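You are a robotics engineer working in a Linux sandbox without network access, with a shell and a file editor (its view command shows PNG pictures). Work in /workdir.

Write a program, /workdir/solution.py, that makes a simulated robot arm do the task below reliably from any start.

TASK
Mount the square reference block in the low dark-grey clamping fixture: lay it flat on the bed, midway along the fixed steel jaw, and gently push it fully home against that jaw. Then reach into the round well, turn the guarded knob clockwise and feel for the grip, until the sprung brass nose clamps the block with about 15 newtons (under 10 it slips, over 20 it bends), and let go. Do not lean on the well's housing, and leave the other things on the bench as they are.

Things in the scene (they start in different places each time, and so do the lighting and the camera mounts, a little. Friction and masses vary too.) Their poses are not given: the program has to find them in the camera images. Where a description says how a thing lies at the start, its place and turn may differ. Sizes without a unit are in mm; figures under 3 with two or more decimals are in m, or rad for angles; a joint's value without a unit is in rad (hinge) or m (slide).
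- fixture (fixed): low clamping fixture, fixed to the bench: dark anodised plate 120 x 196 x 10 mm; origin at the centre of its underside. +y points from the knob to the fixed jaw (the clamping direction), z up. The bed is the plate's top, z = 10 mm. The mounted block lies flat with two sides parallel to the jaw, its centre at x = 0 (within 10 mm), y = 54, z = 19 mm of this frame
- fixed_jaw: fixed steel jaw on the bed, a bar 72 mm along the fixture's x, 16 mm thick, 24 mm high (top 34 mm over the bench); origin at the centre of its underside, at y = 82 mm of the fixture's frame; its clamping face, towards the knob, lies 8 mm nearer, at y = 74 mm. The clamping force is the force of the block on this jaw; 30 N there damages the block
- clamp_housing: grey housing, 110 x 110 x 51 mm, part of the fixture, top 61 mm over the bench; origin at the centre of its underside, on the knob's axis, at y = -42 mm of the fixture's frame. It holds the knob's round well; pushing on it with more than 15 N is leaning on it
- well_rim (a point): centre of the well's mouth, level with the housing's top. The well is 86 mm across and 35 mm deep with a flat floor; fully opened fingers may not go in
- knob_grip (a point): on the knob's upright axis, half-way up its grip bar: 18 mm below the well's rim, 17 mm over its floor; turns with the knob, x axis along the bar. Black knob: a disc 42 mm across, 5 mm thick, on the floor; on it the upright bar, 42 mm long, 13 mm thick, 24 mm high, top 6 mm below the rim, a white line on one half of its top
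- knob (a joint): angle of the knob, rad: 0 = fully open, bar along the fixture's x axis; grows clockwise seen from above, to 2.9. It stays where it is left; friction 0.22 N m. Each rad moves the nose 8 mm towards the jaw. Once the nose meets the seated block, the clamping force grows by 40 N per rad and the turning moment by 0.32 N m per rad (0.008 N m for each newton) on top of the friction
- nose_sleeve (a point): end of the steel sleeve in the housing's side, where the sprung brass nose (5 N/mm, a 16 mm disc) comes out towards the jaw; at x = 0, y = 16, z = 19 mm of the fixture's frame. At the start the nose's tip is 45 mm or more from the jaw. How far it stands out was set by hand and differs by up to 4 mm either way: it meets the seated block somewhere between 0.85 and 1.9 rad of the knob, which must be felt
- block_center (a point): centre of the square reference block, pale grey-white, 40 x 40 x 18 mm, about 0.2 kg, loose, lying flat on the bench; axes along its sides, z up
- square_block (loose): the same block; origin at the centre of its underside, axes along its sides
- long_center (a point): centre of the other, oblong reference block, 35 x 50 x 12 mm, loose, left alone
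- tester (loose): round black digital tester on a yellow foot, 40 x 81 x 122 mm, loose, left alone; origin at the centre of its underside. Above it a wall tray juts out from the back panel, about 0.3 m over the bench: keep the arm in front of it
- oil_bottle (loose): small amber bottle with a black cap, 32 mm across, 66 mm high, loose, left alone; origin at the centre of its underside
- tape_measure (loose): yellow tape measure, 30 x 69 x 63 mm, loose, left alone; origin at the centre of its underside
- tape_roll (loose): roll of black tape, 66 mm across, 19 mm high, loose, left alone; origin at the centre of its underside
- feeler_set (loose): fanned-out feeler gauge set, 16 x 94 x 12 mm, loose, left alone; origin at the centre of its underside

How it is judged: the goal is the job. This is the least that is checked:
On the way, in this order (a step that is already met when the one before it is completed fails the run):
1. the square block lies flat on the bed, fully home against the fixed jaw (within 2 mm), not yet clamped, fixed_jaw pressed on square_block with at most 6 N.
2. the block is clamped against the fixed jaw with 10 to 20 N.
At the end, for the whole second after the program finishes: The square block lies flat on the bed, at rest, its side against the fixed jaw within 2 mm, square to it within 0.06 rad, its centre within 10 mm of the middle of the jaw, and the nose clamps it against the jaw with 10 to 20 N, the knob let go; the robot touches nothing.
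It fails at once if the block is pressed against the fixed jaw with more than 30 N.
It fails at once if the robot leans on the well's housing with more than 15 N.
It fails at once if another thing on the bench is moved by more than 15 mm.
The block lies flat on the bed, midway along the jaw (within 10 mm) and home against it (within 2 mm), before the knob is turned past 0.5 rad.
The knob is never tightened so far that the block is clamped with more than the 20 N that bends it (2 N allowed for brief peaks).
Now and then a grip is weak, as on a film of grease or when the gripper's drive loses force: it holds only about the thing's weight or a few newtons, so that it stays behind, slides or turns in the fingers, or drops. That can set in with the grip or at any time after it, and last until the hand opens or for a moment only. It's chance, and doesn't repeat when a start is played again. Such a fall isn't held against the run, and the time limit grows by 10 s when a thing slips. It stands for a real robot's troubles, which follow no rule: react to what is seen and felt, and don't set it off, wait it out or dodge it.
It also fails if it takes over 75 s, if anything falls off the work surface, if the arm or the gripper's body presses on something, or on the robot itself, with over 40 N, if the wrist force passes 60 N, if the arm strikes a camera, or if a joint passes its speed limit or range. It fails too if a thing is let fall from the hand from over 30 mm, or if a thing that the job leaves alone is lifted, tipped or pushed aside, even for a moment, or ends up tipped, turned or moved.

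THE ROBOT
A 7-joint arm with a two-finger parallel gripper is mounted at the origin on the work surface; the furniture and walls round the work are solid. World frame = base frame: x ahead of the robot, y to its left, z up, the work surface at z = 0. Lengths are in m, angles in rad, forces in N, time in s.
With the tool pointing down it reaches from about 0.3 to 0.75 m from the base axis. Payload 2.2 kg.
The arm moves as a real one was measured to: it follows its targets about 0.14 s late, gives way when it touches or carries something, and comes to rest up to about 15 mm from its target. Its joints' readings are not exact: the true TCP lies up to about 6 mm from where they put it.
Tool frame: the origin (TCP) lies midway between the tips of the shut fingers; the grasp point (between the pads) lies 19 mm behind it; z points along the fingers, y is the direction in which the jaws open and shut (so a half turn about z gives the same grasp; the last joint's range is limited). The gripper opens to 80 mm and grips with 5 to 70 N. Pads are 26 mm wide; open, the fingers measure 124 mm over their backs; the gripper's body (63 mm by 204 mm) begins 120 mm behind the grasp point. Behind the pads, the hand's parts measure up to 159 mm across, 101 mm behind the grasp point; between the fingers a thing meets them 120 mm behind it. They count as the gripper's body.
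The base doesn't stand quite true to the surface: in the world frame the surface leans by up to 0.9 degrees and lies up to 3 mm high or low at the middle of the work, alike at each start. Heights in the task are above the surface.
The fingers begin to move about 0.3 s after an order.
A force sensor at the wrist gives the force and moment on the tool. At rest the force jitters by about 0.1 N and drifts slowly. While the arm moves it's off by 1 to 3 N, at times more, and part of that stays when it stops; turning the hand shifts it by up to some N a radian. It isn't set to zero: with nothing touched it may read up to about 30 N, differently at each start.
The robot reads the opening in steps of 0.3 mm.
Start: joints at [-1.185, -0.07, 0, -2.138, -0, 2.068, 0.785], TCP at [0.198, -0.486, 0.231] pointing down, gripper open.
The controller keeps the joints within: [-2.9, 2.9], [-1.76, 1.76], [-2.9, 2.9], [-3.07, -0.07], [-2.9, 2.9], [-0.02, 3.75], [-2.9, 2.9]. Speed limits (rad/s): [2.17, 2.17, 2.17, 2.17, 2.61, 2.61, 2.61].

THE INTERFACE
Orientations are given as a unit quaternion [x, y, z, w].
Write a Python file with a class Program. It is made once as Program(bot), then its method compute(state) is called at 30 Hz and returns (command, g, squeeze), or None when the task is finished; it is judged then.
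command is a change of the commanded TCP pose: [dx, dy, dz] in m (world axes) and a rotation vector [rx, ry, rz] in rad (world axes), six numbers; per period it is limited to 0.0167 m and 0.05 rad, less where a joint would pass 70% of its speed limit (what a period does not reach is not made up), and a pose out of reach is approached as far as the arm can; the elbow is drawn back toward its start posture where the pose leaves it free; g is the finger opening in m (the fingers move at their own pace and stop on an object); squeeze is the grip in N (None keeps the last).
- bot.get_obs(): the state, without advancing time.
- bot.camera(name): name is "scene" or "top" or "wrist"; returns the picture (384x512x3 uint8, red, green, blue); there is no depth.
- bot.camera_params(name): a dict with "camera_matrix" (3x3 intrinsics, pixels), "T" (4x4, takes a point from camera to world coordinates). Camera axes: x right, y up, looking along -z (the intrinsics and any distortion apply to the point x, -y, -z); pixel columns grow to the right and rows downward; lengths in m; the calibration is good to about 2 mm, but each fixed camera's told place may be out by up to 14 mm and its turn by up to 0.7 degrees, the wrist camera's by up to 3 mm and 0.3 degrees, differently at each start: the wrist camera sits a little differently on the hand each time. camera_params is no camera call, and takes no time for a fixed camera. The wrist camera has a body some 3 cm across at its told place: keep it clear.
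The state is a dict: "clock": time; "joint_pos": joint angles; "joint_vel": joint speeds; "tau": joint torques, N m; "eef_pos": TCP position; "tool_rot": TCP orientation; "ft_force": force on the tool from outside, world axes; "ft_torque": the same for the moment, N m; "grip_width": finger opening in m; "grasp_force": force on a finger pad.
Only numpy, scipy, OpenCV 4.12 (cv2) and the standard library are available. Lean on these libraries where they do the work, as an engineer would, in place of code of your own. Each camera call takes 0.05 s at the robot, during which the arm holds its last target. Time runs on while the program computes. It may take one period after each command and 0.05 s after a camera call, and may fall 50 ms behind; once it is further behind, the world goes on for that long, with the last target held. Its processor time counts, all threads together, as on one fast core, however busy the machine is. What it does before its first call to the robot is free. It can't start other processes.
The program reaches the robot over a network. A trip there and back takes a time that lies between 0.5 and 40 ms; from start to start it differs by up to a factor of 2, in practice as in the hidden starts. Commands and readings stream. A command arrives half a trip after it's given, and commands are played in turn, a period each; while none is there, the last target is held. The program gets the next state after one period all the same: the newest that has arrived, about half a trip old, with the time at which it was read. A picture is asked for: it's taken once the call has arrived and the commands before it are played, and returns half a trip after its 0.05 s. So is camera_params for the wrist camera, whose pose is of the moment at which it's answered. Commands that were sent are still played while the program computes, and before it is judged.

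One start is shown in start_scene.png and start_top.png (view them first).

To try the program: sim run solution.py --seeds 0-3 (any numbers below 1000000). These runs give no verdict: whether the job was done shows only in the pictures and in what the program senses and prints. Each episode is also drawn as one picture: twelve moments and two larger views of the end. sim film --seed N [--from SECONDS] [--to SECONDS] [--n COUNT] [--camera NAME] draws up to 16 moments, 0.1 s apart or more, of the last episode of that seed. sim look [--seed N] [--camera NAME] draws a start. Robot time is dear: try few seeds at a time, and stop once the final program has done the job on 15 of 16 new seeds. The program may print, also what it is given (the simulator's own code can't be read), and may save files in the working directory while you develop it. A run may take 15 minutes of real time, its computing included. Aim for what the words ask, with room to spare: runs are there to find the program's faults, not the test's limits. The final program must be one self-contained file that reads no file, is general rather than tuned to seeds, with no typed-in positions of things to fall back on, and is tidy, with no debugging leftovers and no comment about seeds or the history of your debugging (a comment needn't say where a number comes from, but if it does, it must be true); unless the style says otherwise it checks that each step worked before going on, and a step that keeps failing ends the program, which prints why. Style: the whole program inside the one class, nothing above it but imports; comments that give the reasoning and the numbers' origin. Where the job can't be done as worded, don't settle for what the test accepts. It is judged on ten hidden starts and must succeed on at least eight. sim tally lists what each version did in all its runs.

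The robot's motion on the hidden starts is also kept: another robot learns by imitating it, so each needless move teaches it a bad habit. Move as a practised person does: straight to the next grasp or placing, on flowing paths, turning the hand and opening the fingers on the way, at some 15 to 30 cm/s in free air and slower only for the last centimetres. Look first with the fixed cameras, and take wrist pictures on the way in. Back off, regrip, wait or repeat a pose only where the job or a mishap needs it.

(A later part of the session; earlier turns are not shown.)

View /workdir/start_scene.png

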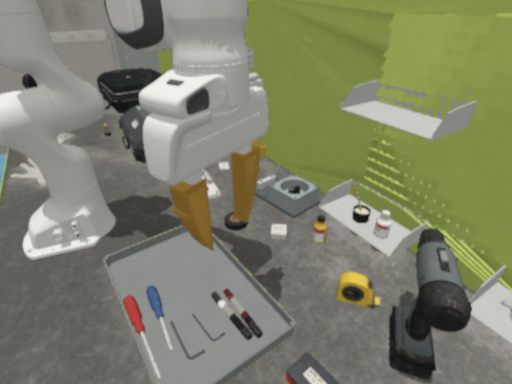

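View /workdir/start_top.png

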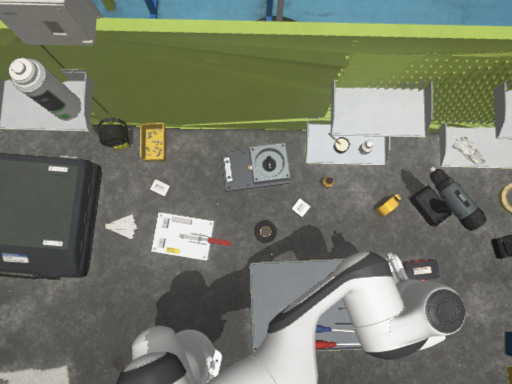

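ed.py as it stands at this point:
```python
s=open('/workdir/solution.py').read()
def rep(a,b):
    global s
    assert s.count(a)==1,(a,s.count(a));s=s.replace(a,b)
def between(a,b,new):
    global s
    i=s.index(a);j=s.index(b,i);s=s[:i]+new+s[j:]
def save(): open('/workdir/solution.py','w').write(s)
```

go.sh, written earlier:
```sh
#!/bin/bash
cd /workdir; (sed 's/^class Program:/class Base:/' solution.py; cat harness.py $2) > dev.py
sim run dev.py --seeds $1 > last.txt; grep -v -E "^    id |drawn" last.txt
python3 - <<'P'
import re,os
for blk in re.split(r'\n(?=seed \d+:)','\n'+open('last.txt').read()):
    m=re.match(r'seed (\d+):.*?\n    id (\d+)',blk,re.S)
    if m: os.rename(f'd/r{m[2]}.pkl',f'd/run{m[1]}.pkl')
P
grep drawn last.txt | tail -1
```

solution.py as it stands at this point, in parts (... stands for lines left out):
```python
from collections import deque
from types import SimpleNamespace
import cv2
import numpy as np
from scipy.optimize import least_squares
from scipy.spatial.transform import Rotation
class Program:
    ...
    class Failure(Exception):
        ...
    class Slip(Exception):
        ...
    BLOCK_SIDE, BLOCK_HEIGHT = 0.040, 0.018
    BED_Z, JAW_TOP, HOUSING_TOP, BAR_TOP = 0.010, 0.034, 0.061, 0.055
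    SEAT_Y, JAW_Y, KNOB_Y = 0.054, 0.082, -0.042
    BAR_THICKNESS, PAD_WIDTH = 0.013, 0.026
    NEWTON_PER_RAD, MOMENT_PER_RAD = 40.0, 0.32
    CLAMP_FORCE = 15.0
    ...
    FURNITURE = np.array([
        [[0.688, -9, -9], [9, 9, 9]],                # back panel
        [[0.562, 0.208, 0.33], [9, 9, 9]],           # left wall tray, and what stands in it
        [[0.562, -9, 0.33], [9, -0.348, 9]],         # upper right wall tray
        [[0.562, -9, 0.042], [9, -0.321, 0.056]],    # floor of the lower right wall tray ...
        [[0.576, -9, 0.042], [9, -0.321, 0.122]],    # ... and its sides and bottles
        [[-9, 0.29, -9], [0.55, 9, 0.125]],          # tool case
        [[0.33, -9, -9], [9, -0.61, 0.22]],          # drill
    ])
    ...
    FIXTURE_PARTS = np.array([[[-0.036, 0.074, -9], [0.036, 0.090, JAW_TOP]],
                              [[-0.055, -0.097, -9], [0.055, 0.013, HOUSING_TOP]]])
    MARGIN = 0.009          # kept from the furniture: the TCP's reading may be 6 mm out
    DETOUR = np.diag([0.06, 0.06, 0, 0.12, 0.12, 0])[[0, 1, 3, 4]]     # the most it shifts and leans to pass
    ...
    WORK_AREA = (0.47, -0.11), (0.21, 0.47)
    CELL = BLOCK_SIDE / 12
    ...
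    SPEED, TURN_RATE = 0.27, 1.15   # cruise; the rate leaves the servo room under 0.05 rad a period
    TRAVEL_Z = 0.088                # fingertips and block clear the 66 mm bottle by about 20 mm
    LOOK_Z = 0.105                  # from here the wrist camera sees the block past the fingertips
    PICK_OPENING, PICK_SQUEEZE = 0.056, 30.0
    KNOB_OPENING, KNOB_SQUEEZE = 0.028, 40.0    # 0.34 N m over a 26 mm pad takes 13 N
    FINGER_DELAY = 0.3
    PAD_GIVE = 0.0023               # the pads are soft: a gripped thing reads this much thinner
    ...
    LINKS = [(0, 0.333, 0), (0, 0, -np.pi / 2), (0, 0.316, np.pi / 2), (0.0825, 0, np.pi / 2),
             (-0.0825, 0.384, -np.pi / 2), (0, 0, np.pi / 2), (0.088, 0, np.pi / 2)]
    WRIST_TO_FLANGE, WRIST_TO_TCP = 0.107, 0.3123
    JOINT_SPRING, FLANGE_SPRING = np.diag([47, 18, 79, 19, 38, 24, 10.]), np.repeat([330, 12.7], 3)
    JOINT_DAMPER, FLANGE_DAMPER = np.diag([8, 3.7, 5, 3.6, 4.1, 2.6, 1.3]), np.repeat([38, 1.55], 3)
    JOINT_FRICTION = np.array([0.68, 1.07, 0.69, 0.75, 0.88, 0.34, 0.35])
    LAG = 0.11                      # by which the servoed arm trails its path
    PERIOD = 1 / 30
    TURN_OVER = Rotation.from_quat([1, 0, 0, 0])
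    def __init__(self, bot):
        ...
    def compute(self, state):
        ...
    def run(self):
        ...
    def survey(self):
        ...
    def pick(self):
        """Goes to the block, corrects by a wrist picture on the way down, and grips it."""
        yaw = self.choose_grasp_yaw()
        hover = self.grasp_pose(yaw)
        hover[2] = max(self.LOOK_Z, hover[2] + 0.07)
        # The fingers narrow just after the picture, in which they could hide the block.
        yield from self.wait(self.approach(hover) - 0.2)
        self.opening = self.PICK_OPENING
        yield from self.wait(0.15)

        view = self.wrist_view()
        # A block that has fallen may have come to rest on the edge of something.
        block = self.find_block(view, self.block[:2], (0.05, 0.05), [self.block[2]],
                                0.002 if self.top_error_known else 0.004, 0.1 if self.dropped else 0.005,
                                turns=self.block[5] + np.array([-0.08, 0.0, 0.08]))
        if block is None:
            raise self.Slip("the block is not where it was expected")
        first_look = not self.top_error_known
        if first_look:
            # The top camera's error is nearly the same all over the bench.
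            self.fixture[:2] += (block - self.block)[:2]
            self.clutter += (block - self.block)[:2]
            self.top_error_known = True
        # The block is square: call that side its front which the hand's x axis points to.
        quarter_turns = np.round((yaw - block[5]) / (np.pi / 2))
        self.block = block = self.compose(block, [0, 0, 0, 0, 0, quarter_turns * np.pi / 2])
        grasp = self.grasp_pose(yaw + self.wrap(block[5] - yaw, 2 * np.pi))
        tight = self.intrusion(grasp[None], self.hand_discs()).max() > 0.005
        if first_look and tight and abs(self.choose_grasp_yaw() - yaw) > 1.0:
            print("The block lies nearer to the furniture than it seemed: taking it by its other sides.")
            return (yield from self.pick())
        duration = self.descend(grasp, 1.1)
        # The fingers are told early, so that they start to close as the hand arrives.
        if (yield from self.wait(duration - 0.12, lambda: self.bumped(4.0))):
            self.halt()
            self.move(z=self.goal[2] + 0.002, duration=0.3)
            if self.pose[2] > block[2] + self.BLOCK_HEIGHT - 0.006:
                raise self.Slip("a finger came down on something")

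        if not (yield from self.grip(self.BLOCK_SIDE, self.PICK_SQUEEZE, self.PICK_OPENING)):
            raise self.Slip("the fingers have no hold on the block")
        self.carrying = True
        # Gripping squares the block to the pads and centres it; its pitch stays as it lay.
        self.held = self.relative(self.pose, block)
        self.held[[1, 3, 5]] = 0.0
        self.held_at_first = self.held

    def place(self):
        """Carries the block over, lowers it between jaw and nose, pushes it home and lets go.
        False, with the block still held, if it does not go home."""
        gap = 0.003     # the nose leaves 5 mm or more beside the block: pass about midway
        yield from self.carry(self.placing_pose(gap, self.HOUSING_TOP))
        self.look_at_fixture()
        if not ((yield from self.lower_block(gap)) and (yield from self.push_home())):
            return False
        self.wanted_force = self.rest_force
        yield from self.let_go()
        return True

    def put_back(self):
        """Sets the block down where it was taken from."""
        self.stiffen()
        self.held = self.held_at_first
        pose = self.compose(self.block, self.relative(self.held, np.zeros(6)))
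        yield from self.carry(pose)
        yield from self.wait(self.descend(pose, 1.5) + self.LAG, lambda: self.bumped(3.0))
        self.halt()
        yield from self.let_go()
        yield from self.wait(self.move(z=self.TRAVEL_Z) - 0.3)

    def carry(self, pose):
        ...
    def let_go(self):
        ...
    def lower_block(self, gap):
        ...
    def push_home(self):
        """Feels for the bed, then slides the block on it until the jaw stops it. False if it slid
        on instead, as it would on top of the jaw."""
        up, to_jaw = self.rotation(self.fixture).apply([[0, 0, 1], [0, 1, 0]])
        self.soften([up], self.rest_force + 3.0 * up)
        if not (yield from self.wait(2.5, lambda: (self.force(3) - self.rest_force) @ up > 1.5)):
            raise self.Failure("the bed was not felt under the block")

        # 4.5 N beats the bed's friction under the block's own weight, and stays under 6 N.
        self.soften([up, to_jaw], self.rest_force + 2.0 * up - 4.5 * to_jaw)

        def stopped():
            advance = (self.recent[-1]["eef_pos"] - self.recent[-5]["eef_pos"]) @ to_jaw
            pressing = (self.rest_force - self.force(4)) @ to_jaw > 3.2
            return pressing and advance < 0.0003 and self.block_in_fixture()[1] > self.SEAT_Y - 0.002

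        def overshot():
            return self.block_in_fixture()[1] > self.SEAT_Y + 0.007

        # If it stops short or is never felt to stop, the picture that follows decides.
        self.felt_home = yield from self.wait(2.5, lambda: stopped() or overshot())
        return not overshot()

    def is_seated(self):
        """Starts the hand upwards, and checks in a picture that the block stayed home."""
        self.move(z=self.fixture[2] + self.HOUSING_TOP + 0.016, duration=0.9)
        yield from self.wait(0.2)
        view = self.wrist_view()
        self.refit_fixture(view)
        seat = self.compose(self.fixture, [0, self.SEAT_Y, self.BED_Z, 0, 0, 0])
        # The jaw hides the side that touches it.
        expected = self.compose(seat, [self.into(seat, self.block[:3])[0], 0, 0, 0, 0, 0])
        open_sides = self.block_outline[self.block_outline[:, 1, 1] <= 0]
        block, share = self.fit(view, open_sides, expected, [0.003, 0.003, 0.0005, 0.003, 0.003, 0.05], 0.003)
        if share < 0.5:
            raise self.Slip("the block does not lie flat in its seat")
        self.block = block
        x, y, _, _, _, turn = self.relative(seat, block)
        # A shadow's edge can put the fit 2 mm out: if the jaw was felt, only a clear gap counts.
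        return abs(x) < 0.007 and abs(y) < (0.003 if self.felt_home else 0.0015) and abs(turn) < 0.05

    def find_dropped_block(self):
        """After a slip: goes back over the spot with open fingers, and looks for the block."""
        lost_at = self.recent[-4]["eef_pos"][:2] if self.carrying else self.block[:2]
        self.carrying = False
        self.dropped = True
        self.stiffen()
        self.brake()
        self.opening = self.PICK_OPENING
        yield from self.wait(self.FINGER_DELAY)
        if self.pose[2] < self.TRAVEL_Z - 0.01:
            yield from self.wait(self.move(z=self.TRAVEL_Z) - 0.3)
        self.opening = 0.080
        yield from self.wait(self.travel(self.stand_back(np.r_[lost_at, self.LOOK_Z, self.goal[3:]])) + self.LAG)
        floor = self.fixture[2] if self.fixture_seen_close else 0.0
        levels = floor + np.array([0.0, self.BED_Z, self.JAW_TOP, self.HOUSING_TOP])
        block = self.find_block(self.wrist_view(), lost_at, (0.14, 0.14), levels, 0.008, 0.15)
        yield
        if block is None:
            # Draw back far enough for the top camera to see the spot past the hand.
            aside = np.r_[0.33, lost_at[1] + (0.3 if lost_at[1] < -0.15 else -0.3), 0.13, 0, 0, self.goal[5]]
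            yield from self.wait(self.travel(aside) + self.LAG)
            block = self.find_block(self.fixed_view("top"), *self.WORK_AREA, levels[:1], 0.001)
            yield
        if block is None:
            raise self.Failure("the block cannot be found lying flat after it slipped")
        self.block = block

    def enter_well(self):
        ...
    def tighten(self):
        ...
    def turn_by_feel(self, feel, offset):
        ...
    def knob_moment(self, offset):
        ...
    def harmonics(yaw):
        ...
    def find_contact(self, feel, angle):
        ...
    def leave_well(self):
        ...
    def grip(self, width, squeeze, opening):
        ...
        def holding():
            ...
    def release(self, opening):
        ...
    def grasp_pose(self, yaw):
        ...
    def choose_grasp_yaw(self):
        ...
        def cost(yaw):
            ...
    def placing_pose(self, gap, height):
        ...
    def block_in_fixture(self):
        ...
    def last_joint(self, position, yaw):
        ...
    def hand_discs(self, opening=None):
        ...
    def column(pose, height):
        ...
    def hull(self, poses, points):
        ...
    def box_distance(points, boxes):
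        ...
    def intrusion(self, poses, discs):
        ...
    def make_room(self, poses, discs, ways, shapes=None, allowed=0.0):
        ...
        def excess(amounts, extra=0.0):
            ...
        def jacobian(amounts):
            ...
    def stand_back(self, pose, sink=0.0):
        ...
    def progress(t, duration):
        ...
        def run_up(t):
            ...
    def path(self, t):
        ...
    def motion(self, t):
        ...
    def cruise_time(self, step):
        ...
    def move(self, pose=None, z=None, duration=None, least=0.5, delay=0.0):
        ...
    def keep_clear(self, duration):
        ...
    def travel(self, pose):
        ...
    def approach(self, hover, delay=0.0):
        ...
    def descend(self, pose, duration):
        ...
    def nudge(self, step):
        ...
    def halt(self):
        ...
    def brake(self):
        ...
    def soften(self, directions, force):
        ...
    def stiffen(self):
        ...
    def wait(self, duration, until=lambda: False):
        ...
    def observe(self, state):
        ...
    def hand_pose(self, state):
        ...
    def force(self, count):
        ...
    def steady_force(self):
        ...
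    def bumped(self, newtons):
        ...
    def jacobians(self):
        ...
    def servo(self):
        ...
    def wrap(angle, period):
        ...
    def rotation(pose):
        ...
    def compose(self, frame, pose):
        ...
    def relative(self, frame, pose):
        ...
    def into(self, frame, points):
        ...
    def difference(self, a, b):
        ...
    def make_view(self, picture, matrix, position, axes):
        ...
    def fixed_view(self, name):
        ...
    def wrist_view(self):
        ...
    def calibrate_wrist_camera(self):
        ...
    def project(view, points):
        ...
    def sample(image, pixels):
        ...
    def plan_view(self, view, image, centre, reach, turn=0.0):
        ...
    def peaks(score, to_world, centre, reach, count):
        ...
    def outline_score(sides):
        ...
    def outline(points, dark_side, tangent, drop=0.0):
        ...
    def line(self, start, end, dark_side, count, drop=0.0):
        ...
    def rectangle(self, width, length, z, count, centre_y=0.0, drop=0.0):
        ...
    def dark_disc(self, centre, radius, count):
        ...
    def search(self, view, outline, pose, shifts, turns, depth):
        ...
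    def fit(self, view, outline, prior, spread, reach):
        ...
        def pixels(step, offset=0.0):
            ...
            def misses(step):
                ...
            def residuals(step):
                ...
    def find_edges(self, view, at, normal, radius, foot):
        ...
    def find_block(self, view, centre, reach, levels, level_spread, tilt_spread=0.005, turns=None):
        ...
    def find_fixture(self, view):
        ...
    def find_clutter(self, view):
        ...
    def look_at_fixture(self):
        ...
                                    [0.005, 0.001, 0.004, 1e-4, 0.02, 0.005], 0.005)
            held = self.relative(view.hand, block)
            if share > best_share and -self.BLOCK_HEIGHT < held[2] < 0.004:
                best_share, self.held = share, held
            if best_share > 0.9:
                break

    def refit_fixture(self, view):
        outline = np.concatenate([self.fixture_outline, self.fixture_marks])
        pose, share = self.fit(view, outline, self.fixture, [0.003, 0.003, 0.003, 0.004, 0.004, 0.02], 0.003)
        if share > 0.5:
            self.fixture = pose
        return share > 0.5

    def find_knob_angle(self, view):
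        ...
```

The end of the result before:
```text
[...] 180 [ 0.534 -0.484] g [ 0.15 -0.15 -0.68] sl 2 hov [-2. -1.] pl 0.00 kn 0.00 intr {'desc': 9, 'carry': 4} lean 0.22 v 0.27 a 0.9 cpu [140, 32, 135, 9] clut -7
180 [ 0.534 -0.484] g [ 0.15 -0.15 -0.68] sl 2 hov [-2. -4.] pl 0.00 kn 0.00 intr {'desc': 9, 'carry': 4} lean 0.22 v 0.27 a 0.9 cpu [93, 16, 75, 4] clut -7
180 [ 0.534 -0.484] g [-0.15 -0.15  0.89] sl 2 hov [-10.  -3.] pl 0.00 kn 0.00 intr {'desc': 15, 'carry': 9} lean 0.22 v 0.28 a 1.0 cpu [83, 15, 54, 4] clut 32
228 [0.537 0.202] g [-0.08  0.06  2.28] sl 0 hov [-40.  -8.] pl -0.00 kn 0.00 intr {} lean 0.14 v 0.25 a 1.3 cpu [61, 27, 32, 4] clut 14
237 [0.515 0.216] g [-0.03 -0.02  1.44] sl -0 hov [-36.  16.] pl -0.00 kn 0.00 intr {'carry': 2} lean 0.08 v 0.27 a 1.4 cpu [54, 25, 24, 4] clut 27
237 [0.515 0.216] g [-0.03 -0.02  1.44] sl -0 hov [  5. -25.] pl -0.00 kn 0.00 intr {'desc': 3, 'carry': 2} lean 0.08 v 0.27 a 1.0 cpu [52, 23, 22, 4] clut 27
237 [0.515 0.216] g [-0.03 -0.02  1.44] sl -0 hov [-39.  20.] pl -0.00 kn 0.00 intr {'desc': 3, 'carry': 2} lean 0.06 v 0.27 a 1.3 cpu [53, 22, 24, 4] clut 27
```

```bash
cd /workdir && ./go.sh 178,180,142,237,3
```

```text
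seed 178: ran (20.67 s, 0.05 s of it while the program computed)
  peaks (forces smoothed over 0.04 s; joint_speed as a share of its limit): {'wrist_N': 4.53, 'joint_speed': 0.42}
  printed:
    Contact at 1.52 rad; clamped with 15.8 N by angle, 14.7 N by moment.
seed 180: ran (18.79 s)
  peaks (forces smoothed over 0.04 s; joint_speed as a share of its limit): {'wrist_N': 4.29, 'joint_speed': 0.46}
  printed:
    Contact at 1.11 rad; clamped with 15.5 N by angle, 13.7 N by moment.
seed 142: ran (36.35 s, 0.05 s of it while the program computed)
  peaks (forces smoothed over 0.04 s; joint_speed as a share of its limit): {'wrist_N': 6.32, 'joint_speed': 0.37}
  printed:
    Slip: the block left the fingers.
    The block did not go home: putting it back to take it afresh.
    Contact at 1.21 rad; clamped with 15.2 N by angle, 12.9 N by moment.
seed 237: ran (21.44 s, 0.05 s of it while the program computed)
  peaks (forces smoothed over 0.04 s; joint_speed as a share of its limit): {'wrist_N': 5.18, 'joint_speed': 0.39}
  printed:
    Contact at 1.59 rad; clamped with 15.6 N by angle, 13.7 N by moment.
seed 3: ran (19.45 s)
  peaks (forces smoothed over 0.04 s; joint_speed as a share of its limit): {'wrist_N': 4.94, 'joint_speed': 0.46}
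  printed:
    Contact at 1.19 rad; clamped with 15.4 N by angle, 14.0 N by moment.
5 run
seed 237 drawn, picture: /workdir/pics/film_116_237.png
```

```bash
cd /workdir && python3 an.py 142 4 22 | cut -c1-160; sim tally | tail -2
```

View /workdir/pics/m.png

View /workdir/pics/p.png

```text
0.00  [ 0.1976 -0.4864  0.2313 -0.     -0.0003 -1.185 ]
0.26 pick/wait [ 0.1976 -0.4864  0.2313 -0.     -0.0003 -1.185 ]
4.88 pick/grip/wait [ 0.5055  0.2328  0.008   0.0013 -0.0014  1.9631]
5.51 place/carry/wait [ 0.5066  0.2316  0.006  -0.0003  0.0022  1.9642]
5.91 find_dropped_block/wait [ 0.4945  0.231   0.0237 -0.0138  0.0018  1.962 ]
6.88 find_dropped_block [ 0.4844  0.2316  0.105  -0.0672  0.0197  1.9625]
6.99 pick/wait [ 0.4845  0.2314  0.1051 -0.0673  0.0198  1.9622]
8.53 pick/grip/wait [ 0.4968  0.2285  0.007   0.0016 -0.0007  1.9584]
9.17 place/carry/wait [ 0.4972  0.2288  0.0052 -0.0003  0.0005  1.9608]
11.07 place/lower_block/wait [ 0.5089 -0.0334  0.0777  0.001  -0.0209  1.8411]
12.64 place/push_home/wait [ 0.5086 -0.0351  0.0182 -0.0001 -0.0143  1.8363]
15.04 put_back/carry/wait [ 0.5066 -0.0254  0.015  -0.0023 -0.0146  1.8372]
16.91 put_back/wait [ 0.4785  0.2251  0.081  -0.0463  0.0092  1.9621]
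18.54 put_back/let_go/wait [ 0.4975  0.229   0.008  -0.0258  0.0023  1.962 ]
19.01 put_back/wait [ 0.4979  0.2283  0.0079 -0.0259  0.0049  1.9624]
19.57 pick/wait [ 0.4986  0.2283  0.0569 -0.028   0.0043  1.9626]
21.12 pick/grip/wait [ 0.4995  0.2214  0.0076  0.0011 -0.0001  1.969 ]
21.76 place/carry/wait [ 0.5001  0.2211  0.0059 -0.0005 -0.      1.9689]
23.62 place/lower_block/wait [ 0.5083 -0.0331  0.079  -0.0011  0.0279  1.8388]
25.21 place/push_home/wait [ 0.5088 -0.0361  0.0163 -0.0002  0.0362  1.8424]
26.24 place/let_go/wait [ 0.5088 -0.0328  0.016  -0.0023  0.036   1.8415]
26.68 is_seated/wait [ 0.5085 -0.0326  0.0163 -0.0019  0.0346  1.843 ]
26.88 enter_well/wait [ 0.5072 -0.032   0.0212  0.0007  0.0342  1.8427]
29.82 tighten/grip/wait [ 0.5336 -0.1264  0.0432 -0.0009  0.0028  0.1628]
30.46 tighten/turn_by_feel [ 0.534  -0.1253  0.0416  0.0034 -0.0003  0.1571]
33.62 leave_well/release/wait [ 0.5336 -0.1262  0.0415 -0.0013 -0.0008 -1.3196]
34.09 leave_well/wait [ 0.5345 -0.1265  0.0415  0.0028 -0.0019 -1.3294]
35.02  [ 0.533  -0.1252  0.0974  0.0029  0.0011 -1.3261]
0.00 calibrate_wrist_camera 64 [ 0.1953 -0.4862  0.2323  0.0003  0.0001 -1.1843] share 1.00 rel 
0.00 find_fixture 128 [ 0.5228 -0.0846  0.0006  0.0003 -0.0002  0.2696] share 0.78 rel 
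0.00 find_block 40 [ 0.4976  0.2492  0.     -0.      0.      0.4003] share 1.00 rel 
3.88 find_block 40 [ 0.5062  0.2319  0.0009 -0.0009  0.0004  0.3929] share 1.00 rel [-0.0265 -0.0183 -0.0967 -0.0398  0.0557 -1.5671]
6.96 find_block 40 [ 0.4968  0.2287  0.0001 -0.012   0.0313  0.3822] share 1.00 rel [-0.0057 -0.0041 -0.105   0.0069  0.0981 -1.5803]
7.53 find_block 40 [ 0.4971  0.2289 -0.0001 -0.0215 -0.024   0.3917] share 1.00 rel [-0.005  -0.0166 -0.1012  0.0022  0.007  -1.5645]
11.14 refit_fixture 176 [ 0.5222 -0.0851  0.0009 -0.0023 -0.0009  0.2682] share 0.88 rel 
11.14 look_at_fixture 38 [ 0.5087 -0.0333  0.0726  0.0012 -0.0046  1.8429] share 1.00 rel 
20.12 find_block 40 [ 0.4999  0.2212  0.0006 -0.0166 -0.0267  1.9707] share 1.00 rel [-0.0149 -0.0125 -0.0982  0.0117 -0.0477  0.0052]
23.71 refit_fixture 176 [ 0.5222 -0.0857  0.0008 -0.0079 -0.0006  0.268 ] share 0.92 rel 
23.71 look_at_fixture 38 [ 0.5082 -0.0326  0.0756 -0.0017 -0.001   1.8357] share 1.00 rel 
26.96 refit_fixture 176 [ 0.5225 -0.0856  0.0017 -0.0095 -0.0003  0.2683] share 0.76 rel 
26.96 is_seated 30 [ 0.5087 -0.0333  0.0105 -0.0095 -0.0005  0.269 ] share 1.00 rel 
0.1099999999999999
version 28, dev.py: 5 runs, on seeds 3,142,178,180,237; peak wrist force 6 N, highest fall 0 mm, largest shift of a thing to be left alone 0 mm
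The program as it stands hasn't run.
```

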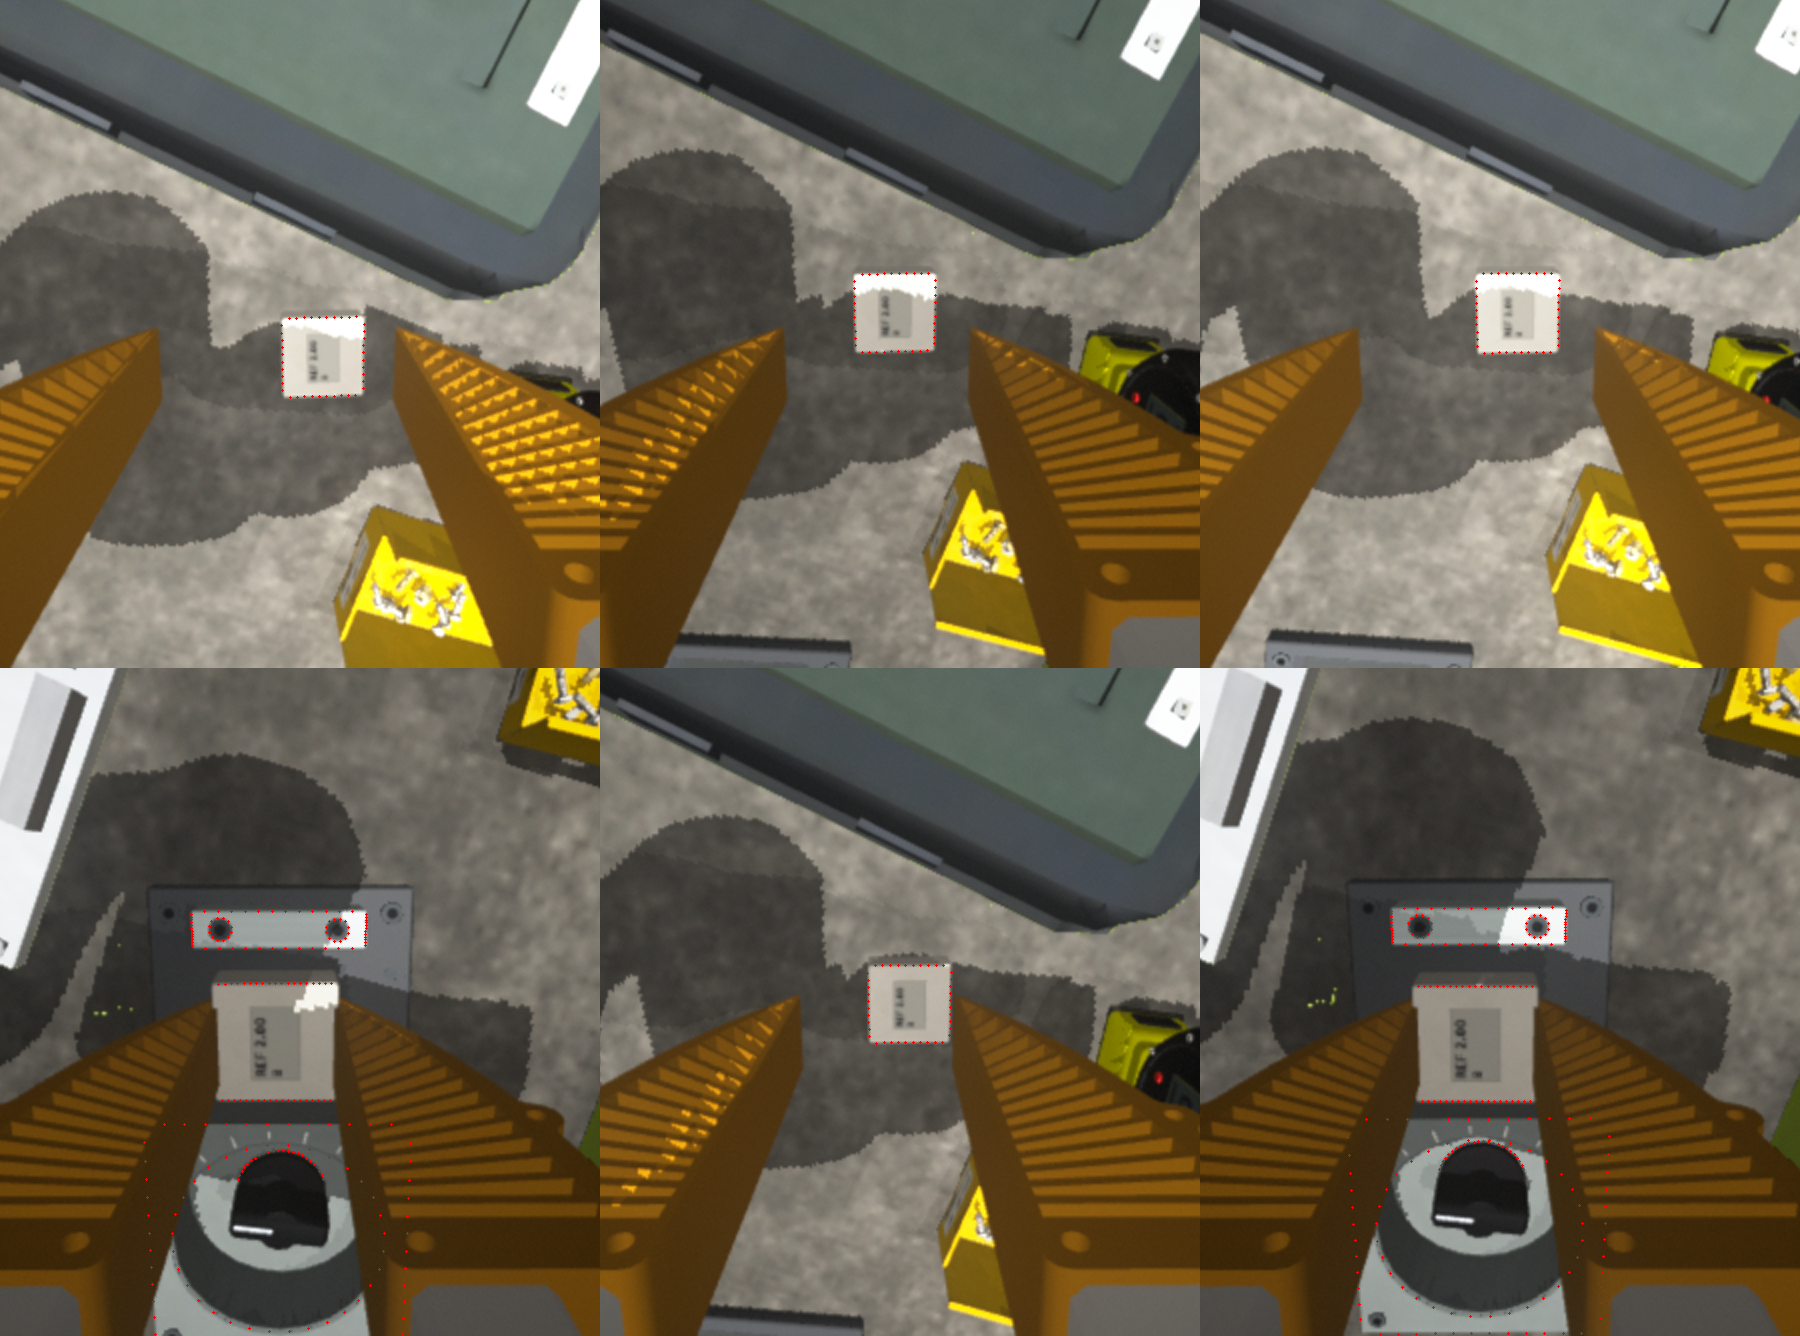

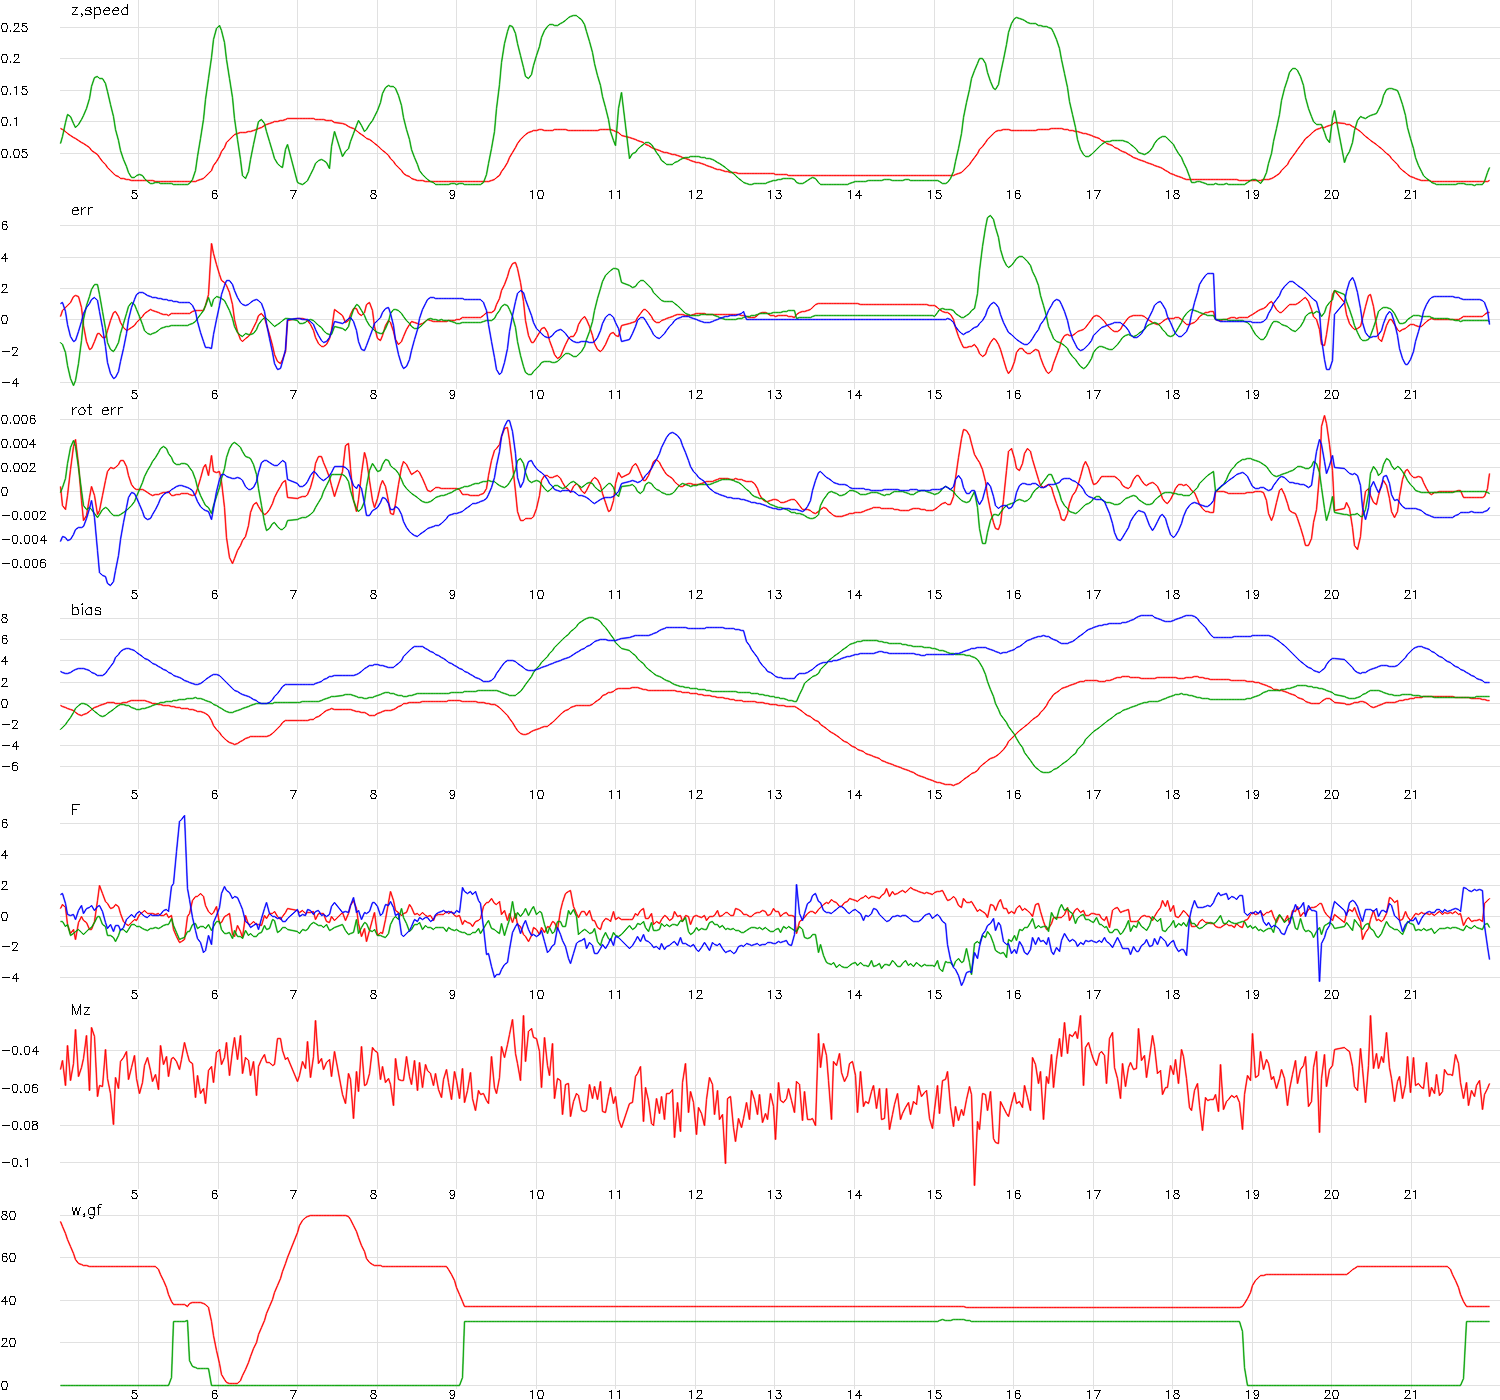

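```bash
cd /workdir && python3 - <<'E'
from ed import *
rep('''        return not overshot()
''','''        # Or else the fingers of a weak grip slid on along a block that is home.
        return not overshot() or self.block_in_seat() is not None
''')
between('''        view = self.wrist_view()
        self.refit_fixture(view)
        seat =''','''        # A shadow's edge can''','''        block = self.block_in_seat()
        if block is None:
            raise self.Slip("the block does not lie flat in its seat")
        self.block = block
        x, y, _, _, _, turn = self.relative(self.fixture, block) - [0, self.SEAT_Y, 0, 0, 0, 0]
''')
rep('''    def find_dropped_block(self):''','''    def rise(self):
        """Starts the empty hand up to travelling height; returns how long that takes."""
        return self.travel(self.stand_back(np.r_[self.goal[:2], self.TRAVEL_Z, self.goal[3:]]))

    def find_dropped_block(self):''')
rep('''        yield from self.let_go()
        yield from self.wait(self.move(z=self.TRAVEL_Z) - 0.3)''','''        yield from self.let_go()
        yield from self.wait(self.rise() - 0.3)''')
rep('''            yield from self.wait(self.move(z=self.TRAVEL_Z) - 0.3)
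        self.opening = 0.080''','''            yield from self.wait(self.rise() - 0.3)
        self.opening = 0.080''')
rep('''    def refit_fixture(self, view):''','''    def block_in_seat(self):
        """The block's pose if a wrist picture shows it flat on the bed at the jaw, or else None."""
        view = self.wrist_view()
        self.refit_fixture(view)
        along_jaw = self.into(self.fixture, view.hand[:3])[0]
        expected = self.compose(self.fixture, [along_jaw, self.SEAT_Y, self.BED_Z, 0, 0, 0])
        # The jaw hides the side that touches it.
        open_sides = self.block_outline[self.block_outline[:, 1, 1] <= 0]
        block, share = self.fit(view, open_sides, expected, [0.003, 0.003, 0.0005, 0.003, 0.003, 0.05], 0.003)
        return block if share >= 0.5 else None

    def refit_fixture(self, view):''')
rep('''        """Feels for the bed, then slides the block on it until the jaw stops it. False if it slid
        on instead, as it would on top of the jaw."""''','''        """Feels for the bed, then slides the block on it until the jaw stops it. False if the
        block slid on instead, as it would on top of the jaw."""''')
rep('''        # Or else the fingers of a weak grip slid on along a block that is home.
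''','''        # The fingers of a weak grip may also have slid on along a block that is home.
''')
save()
E
sed -n 128,345p solution.py; grep -n "def drop\|weak" inject.py; cat inject.py
```

```text
        return self.servo(), self.opening, self.squeeze

    # ------------------------------------------------------------------ the job

    def run(self):
        self.survey()
        yield
        for _ in range(4):
            try:
                yield from self.pick()
                if not (yield from self.place()):
                    print("The block did not go home: putting it back to take it afresh.")
                    yield from self.put_back()
                elif (yield from self.is_seated()):
                    break
                else:
                    print("The block is not seated: taking it again.")
            except self.Slip as why:
                print(f"Slip: {why}.")
                yield from self.find_dropped_block()
        else:
            raise self.Failure("the block was not seated in four tries")
        yield from self.enter_well()
        yield from self.tighten()
        yield from self.leave_well()

    def survey(self):
        """Finds fixture and block in the top camera, and the wrist camera's place on the hand."""
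        top = self.fixed_view("top")
        self.calibrate_wrist_camera()
        self.fixture = self.find_fixture(top)
        self.block = self.find_block(top, *self.WORK_AREA, [0.0], 0.001)
        if self.block is None:
            raise self.Failure("the top camera shows no square block")
        self.clutter = self.find_clutter(top)

    def pick(self):
        """Goes to the block, corrects by a wrist picture on the way down, and grips it."""
        yaw = self.choose_grasp_yaw()
        hover = self.grasp_pose(yaw)
        hover[2] = max(self.LOOK_Z, hover[2] + 0.07)
        # The fingers narrow just after the picture, in which they could hide the block.
        yield from self.wait(self.approach(hover) - 0.2)
        self.opening = self.PICK_OPENING
        yield from self.wait(0.15)

        view = self.wrist_view()
        # A block that has fallen may have come to rest on the edge of something.
        block = self.find_block(view, self.block[:2], (0.05, 0.05), [self.block[2]],
                                0.002 if self.top_error_known else 0.004, 0.1 if self.dropped else 0.005,
                                turns=self.block[5] + np.array([-0.08, 0.0, 0.08]))
        if block is None:
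            raise self.Slip("the block is not where it was expected")
        first_look = not self.top_error_known
        if first_look:
            # The top camera's error is nearly the same all over the bench.
            self.fixture[:2] += (block - self.block)[:2]
            self.clutter += (block - self.block)[:2]
            self.top_error_known = True
        # The block is square: call that side its front which the hand's x axis points to.
        quarter_turns = np.round((yaw - block[5]) / (np.pi / 2))
        self.block = block = self.compose(block, [0, 0, 0, 0, 0, quarter_turns * np.pi / 2])
        grasp = self.grasp_pose(yaw + self.wrap(block[5] - yaw, 2 * np.pi))
        tight = self.intrusion(grasp[None], self.hand_discs()).max() > 0.005
        if first_look and tight and abs(self.choose_grasp_yaw() - yaw) > 1.0:
            print("The block lies nearer to the furniture than it seemed: taking it by its other sides.")
            return (yield from self.pick())
        duration = self.descend(grasp, 1.1)
        # The fingers are told early, so that they start to close as the hand arrives.
        if (yield from self.wait(duration - 0.12, lambda: self.bumped(4.0))):
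            self.halt()
            self.move(z=self.goal[2] + 0.002, duration=0.3)
            if self.pose[2] > block[2] + self.BLOCK_HEIGHT - 0.006:
                raise self.Slip("a finger came down on something")

        if not (yield from self.grip(self.BLOCK_SIDE, self.PICK_SQUEEZE, self.PICK_OPENING)):
            raise self.Slip("the fingers have no hold on the block")
        self.carrying = True
        # Gripping squares the block to the pads and centres it; its pitch stays as it lay.
        self.held = self.relative(self.pose, block)
        self.held[[1, 3, 5]] = 0.0
        self.held_at_first = self.held

    def place(self):
        """Carries the block over, lowers it between jaw and nose, pushes it home and lets go.
        False, with the block still held, if it does not go home."""
        gap = 0.003     # the nose leaves 5 mm or more beside the block: pass about midway
        yield from self.carry(self.placing_pose(gap, self.HOUSING_TOP))
        self.look_at_fixture()
        if not ((yield from self.lower_block(gap)) and (yield from self.push_home())):
            return False
        self.wanted_force = self.rest_force
        yield from self.let_go()
        return True

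    def put_back(self):
        """Sets the block down where it was taken from."""
        self.stiffen()
        self.held = self.held_at_first
        pose = self.compose(self.block, self.relative(self.held, np.zeros(6)))
        yield from self.carry(pose)
        yield from self.wait(self.descend(pose, 1.5) + self.LAG, lambda: self.bumped(3.0))
        self.halt()
        yield from self.let_go()
        yield from self.wait(self.rise() - 0.3)

    def carry(self, pose):
        """Lifts the block and flows over to above `pose`."""
        self.move(z=self.TRAVEL_Z, duration=0.8)
        yield from self.wait(self.approach(np.r_[pose[:2], self.TRAVEL_Z, pose[3:]], delay=0.3))

    def let_go(self):
        self.carrying = False
        self.block = self.compose(self.pose, self.held)
        self.opening = self.PICK_OPENING - 0.004
        yield from self.wait(1.0, lambda: self.state["grip_width"] > self.BLOCK_SIDE + 0.004)
        self.stiffen()

    def lower_block(self, gap):
        """Brings the block down on the bed, sidestepping if it catches; says whether it got there."""
        for _ in range(3):
            # Aimed just past the bed, to touch it slowly at the end of the stroke.
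            duration = self.descend(self.placing_pose(gap, self.BED_Z - 0.001), 1.5)
            caught = yield from self.wait(duration, lambda: self.bumped(3.0))
            self.rest_force = self.steady_force()
            height = self.block_in_fixture()[2]
            # The nose's top is 17 mm over the bed, and 7 mm below the jaw's.
            if not caught or height < self.BED_Z + 0.011:
                return True
            on_jaw = height > self.JAW_TOP - 0.0035
            print(f"The block caught on the {'jaw' if on_jaw else 'nose'}.")
            gap += 0.002 if on_jaw else -0.0015
            self.halt()
            yield from self.wait(self.move(self.placing_pose(gap, height + 0.004), least=0.5))
        return False

    def push_home(self):
        """Feels for the bed, then slides the block on it until the jaw stops it. False if the
        block slid on instead, as it would on top of the jaw."""
        up, to_jaw = self.rotation(self.fixture).apply([[0, 0, 1], [0, 1, 0]])
        self.soften([up], self.rest_force + 3.0 * up)
        if not (yield from self.wait(2.5, lambda: (self.force(3) - self.rest_force) @ up > 1.5)):
            raise self.Failure("the bed was not felt under the block")

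        # 4.5 N beats the bed's friction under the block's own weight, and stays under 6 N.
        self.soften([up, to_jaw], self.rest_force + 2.0 * up - 4.5 * to_jaw)

        def stopped():
            advance = (self.recent[-1]["eef_pos"] - self.recent[-5]["eef_pos"]) @ to_jaw
            pressing = (self.rest_force - self.force(4)) @ to_jaw > 3.2
            return pressing and advance < 0.0003 and self.block_in_fixture()[1] > self.SEAT_Y - 0.002

        def overshot():
            return self.block_in_fixture()[1] > self.SEAT_Y + 0.007

        # If it stops short or is never felt to stop, the picture that follows decides.
        self.felt_home = yield from self.wait(2.5, lambda: stopped() or overshot())
        # The fingers of a weak grip may also have slid on along a block that is home.
        return not overshot() or self.block_in_seat() is not None

    def is_seated(self):
        """Starts the hand upwards, and checks in a picture that the block stayed home."""
        self.move(z=self.fixture[2] + self.HOUSING_TOP + 0.016, duration=0.9)
        yield from self.wait(0.2)
        block = self.block_in_seat()
        if block is None:
            raise self.Slip("the block does not lie flat in its seat")
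        self.block = block
        x, y, _, _, _, turn = self.relative(self.fixture, block) - [0, self.SEAT_Y, 0, 0, 0, 0]
        # A shadow's edge can put the fit 2 mm out: if the jaw was felt, only a clear gap counts.
        return abs(x) < 0.007 and abs(y) < (0.003 if self.felt_home else 0.0015) and abs(turn) < 0.05

    def rise(self):
        """Starts the empty hand up to travelling height; returns how long that takes."""
        return self.travel(self.stand_back(np.r_[self.goal[:2], self.TRAVEL_Z, self.goal[3:]]))

    def find_dropped_block(self):
        """After a slip: goes back over the spot with open fingers, and looks for the block."""
        lost_at = self.recent[-4]["eef_pos"][:2] if self.carrying else self.block[:2]
        self.carrying = False
        self.dropped = True
        self.stiffen()
        self.brake()
        self.opening = self.PICK_OPENING
        yield from self.wait(self.FINGER_DELAY)
        if self.pose[2] < self.TRAVEL_Z - 0.01:
            yield from self.wait(self.rise() - 0.3)
        self.opening = 0.080
        yield from self.wait(self.travel(self.stand_back(np.r_[lost_at, self.LOOK_Z, self.goal[3:]])) + self.LAG)
        floor = self.fixture[2] if self.fixture_seen_close else 0.0
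        levels = floor + np.array([0.0, self.BED_Z, self.JAW_TOP, self.HOUSING_TOP])
        block = self.find_block(self.wrist_view(), lost_at, (0.14, 0.14), levels, 0.008, 0.15)
        yield
        if block is None:
            # Draw back far enough for the top camera to see the spot past the hand.
            aside = np.r_[0.33, lost_at[1] + (0.3 if lost_at[1] < -0.15 else -0.3), 0.13, 0, 0, self.goal[5]]
            yield from self.wait(self.travel(aside) + self.LAG)
            block = self.find_block(self.fixed_view("top"), *self.WORK_AREA, levels[:1], 0.001)
            yield
        if block is None:
            raise self.Failure("the block cannot be found lying flat after it slipped")
        self.block = block

    def enter_well(self):
        """Turns the hand to the knob's bar on the way over, and goes down astride it."""
        bar_yaw = self.fixture[5] - self.knob_start
        knob = self.compose(self.fixture, [0, self.KNOB_Y, self.BAR_TOP - 0.016, 0, 0, 0])[:3]
        # Of the two ways to take the bar, use the one that leaves the last joint more room over
        # the whole turn, which may end at 1.9 rad plus the tightening.
        sweep = np.linspace(0.0, 2.3 - self.knob_start, 12)
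        yaw = min((bar_yaw, bar_yaw + np.pi),
                  key=lambda yaw: np.abs(self.last_joint(knob, yaw - sweep)).max())
        # Near the back panel the hand leans sideways by a fixed angle, so that the end of its body
        # that swings past the panel clears it and the pads still do not work on the bar.
        turn = np.tile(np.r_[knob, 0, 0, yaw], (len(sweep), 1))
        turn[:, 5] -= sweep
        down = turn[0] + self.make_room(turn, self.hand_discs(self.KNOB_OPENING), [[0, 0, 0, 0.18, 0, 0]])[0]

4:    """Drops the block, or weakens the knob grip, once."""
16:            if kind=='weak' and 0<=u and not getattr(s,'over',0):

_Logged=Program
class Program(_Logged):
    """Drops the block, or weakens the knob grip, once."""
    def compute(s,st):
        r=super().compute(st)
        if r is None: return r
        if not hasattr(s,'inj'):
            s.inj=PLAN[int(abs(st['ft_force'][0])*1e6)%len(PLAN)] if len(PLAN)>1 else PLAN[0];s.t0=None;print('inject',s.inj)
        ph,dt,kind=s.inj
        if ph=='over' and s.t0 is None and s.carrying and s.into(s.fixture,s.pose[:3])[1]>dt: s.t0=st['clock']
        if s.t0 is None and ph in s.phase(): s.t0=st['clock']+dt
        if s.t0 is not None:
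            u=st['clock']-s.t0
            if kind=='drop' and 0<=u<0.16: return r[0],0.046,r[2]
            if kind=='weak' and 0<=u and not getattr(s,'over',0):
                if r[1]>0.001: s.over=1
                else: return r[0],r[1],5
        return r
```

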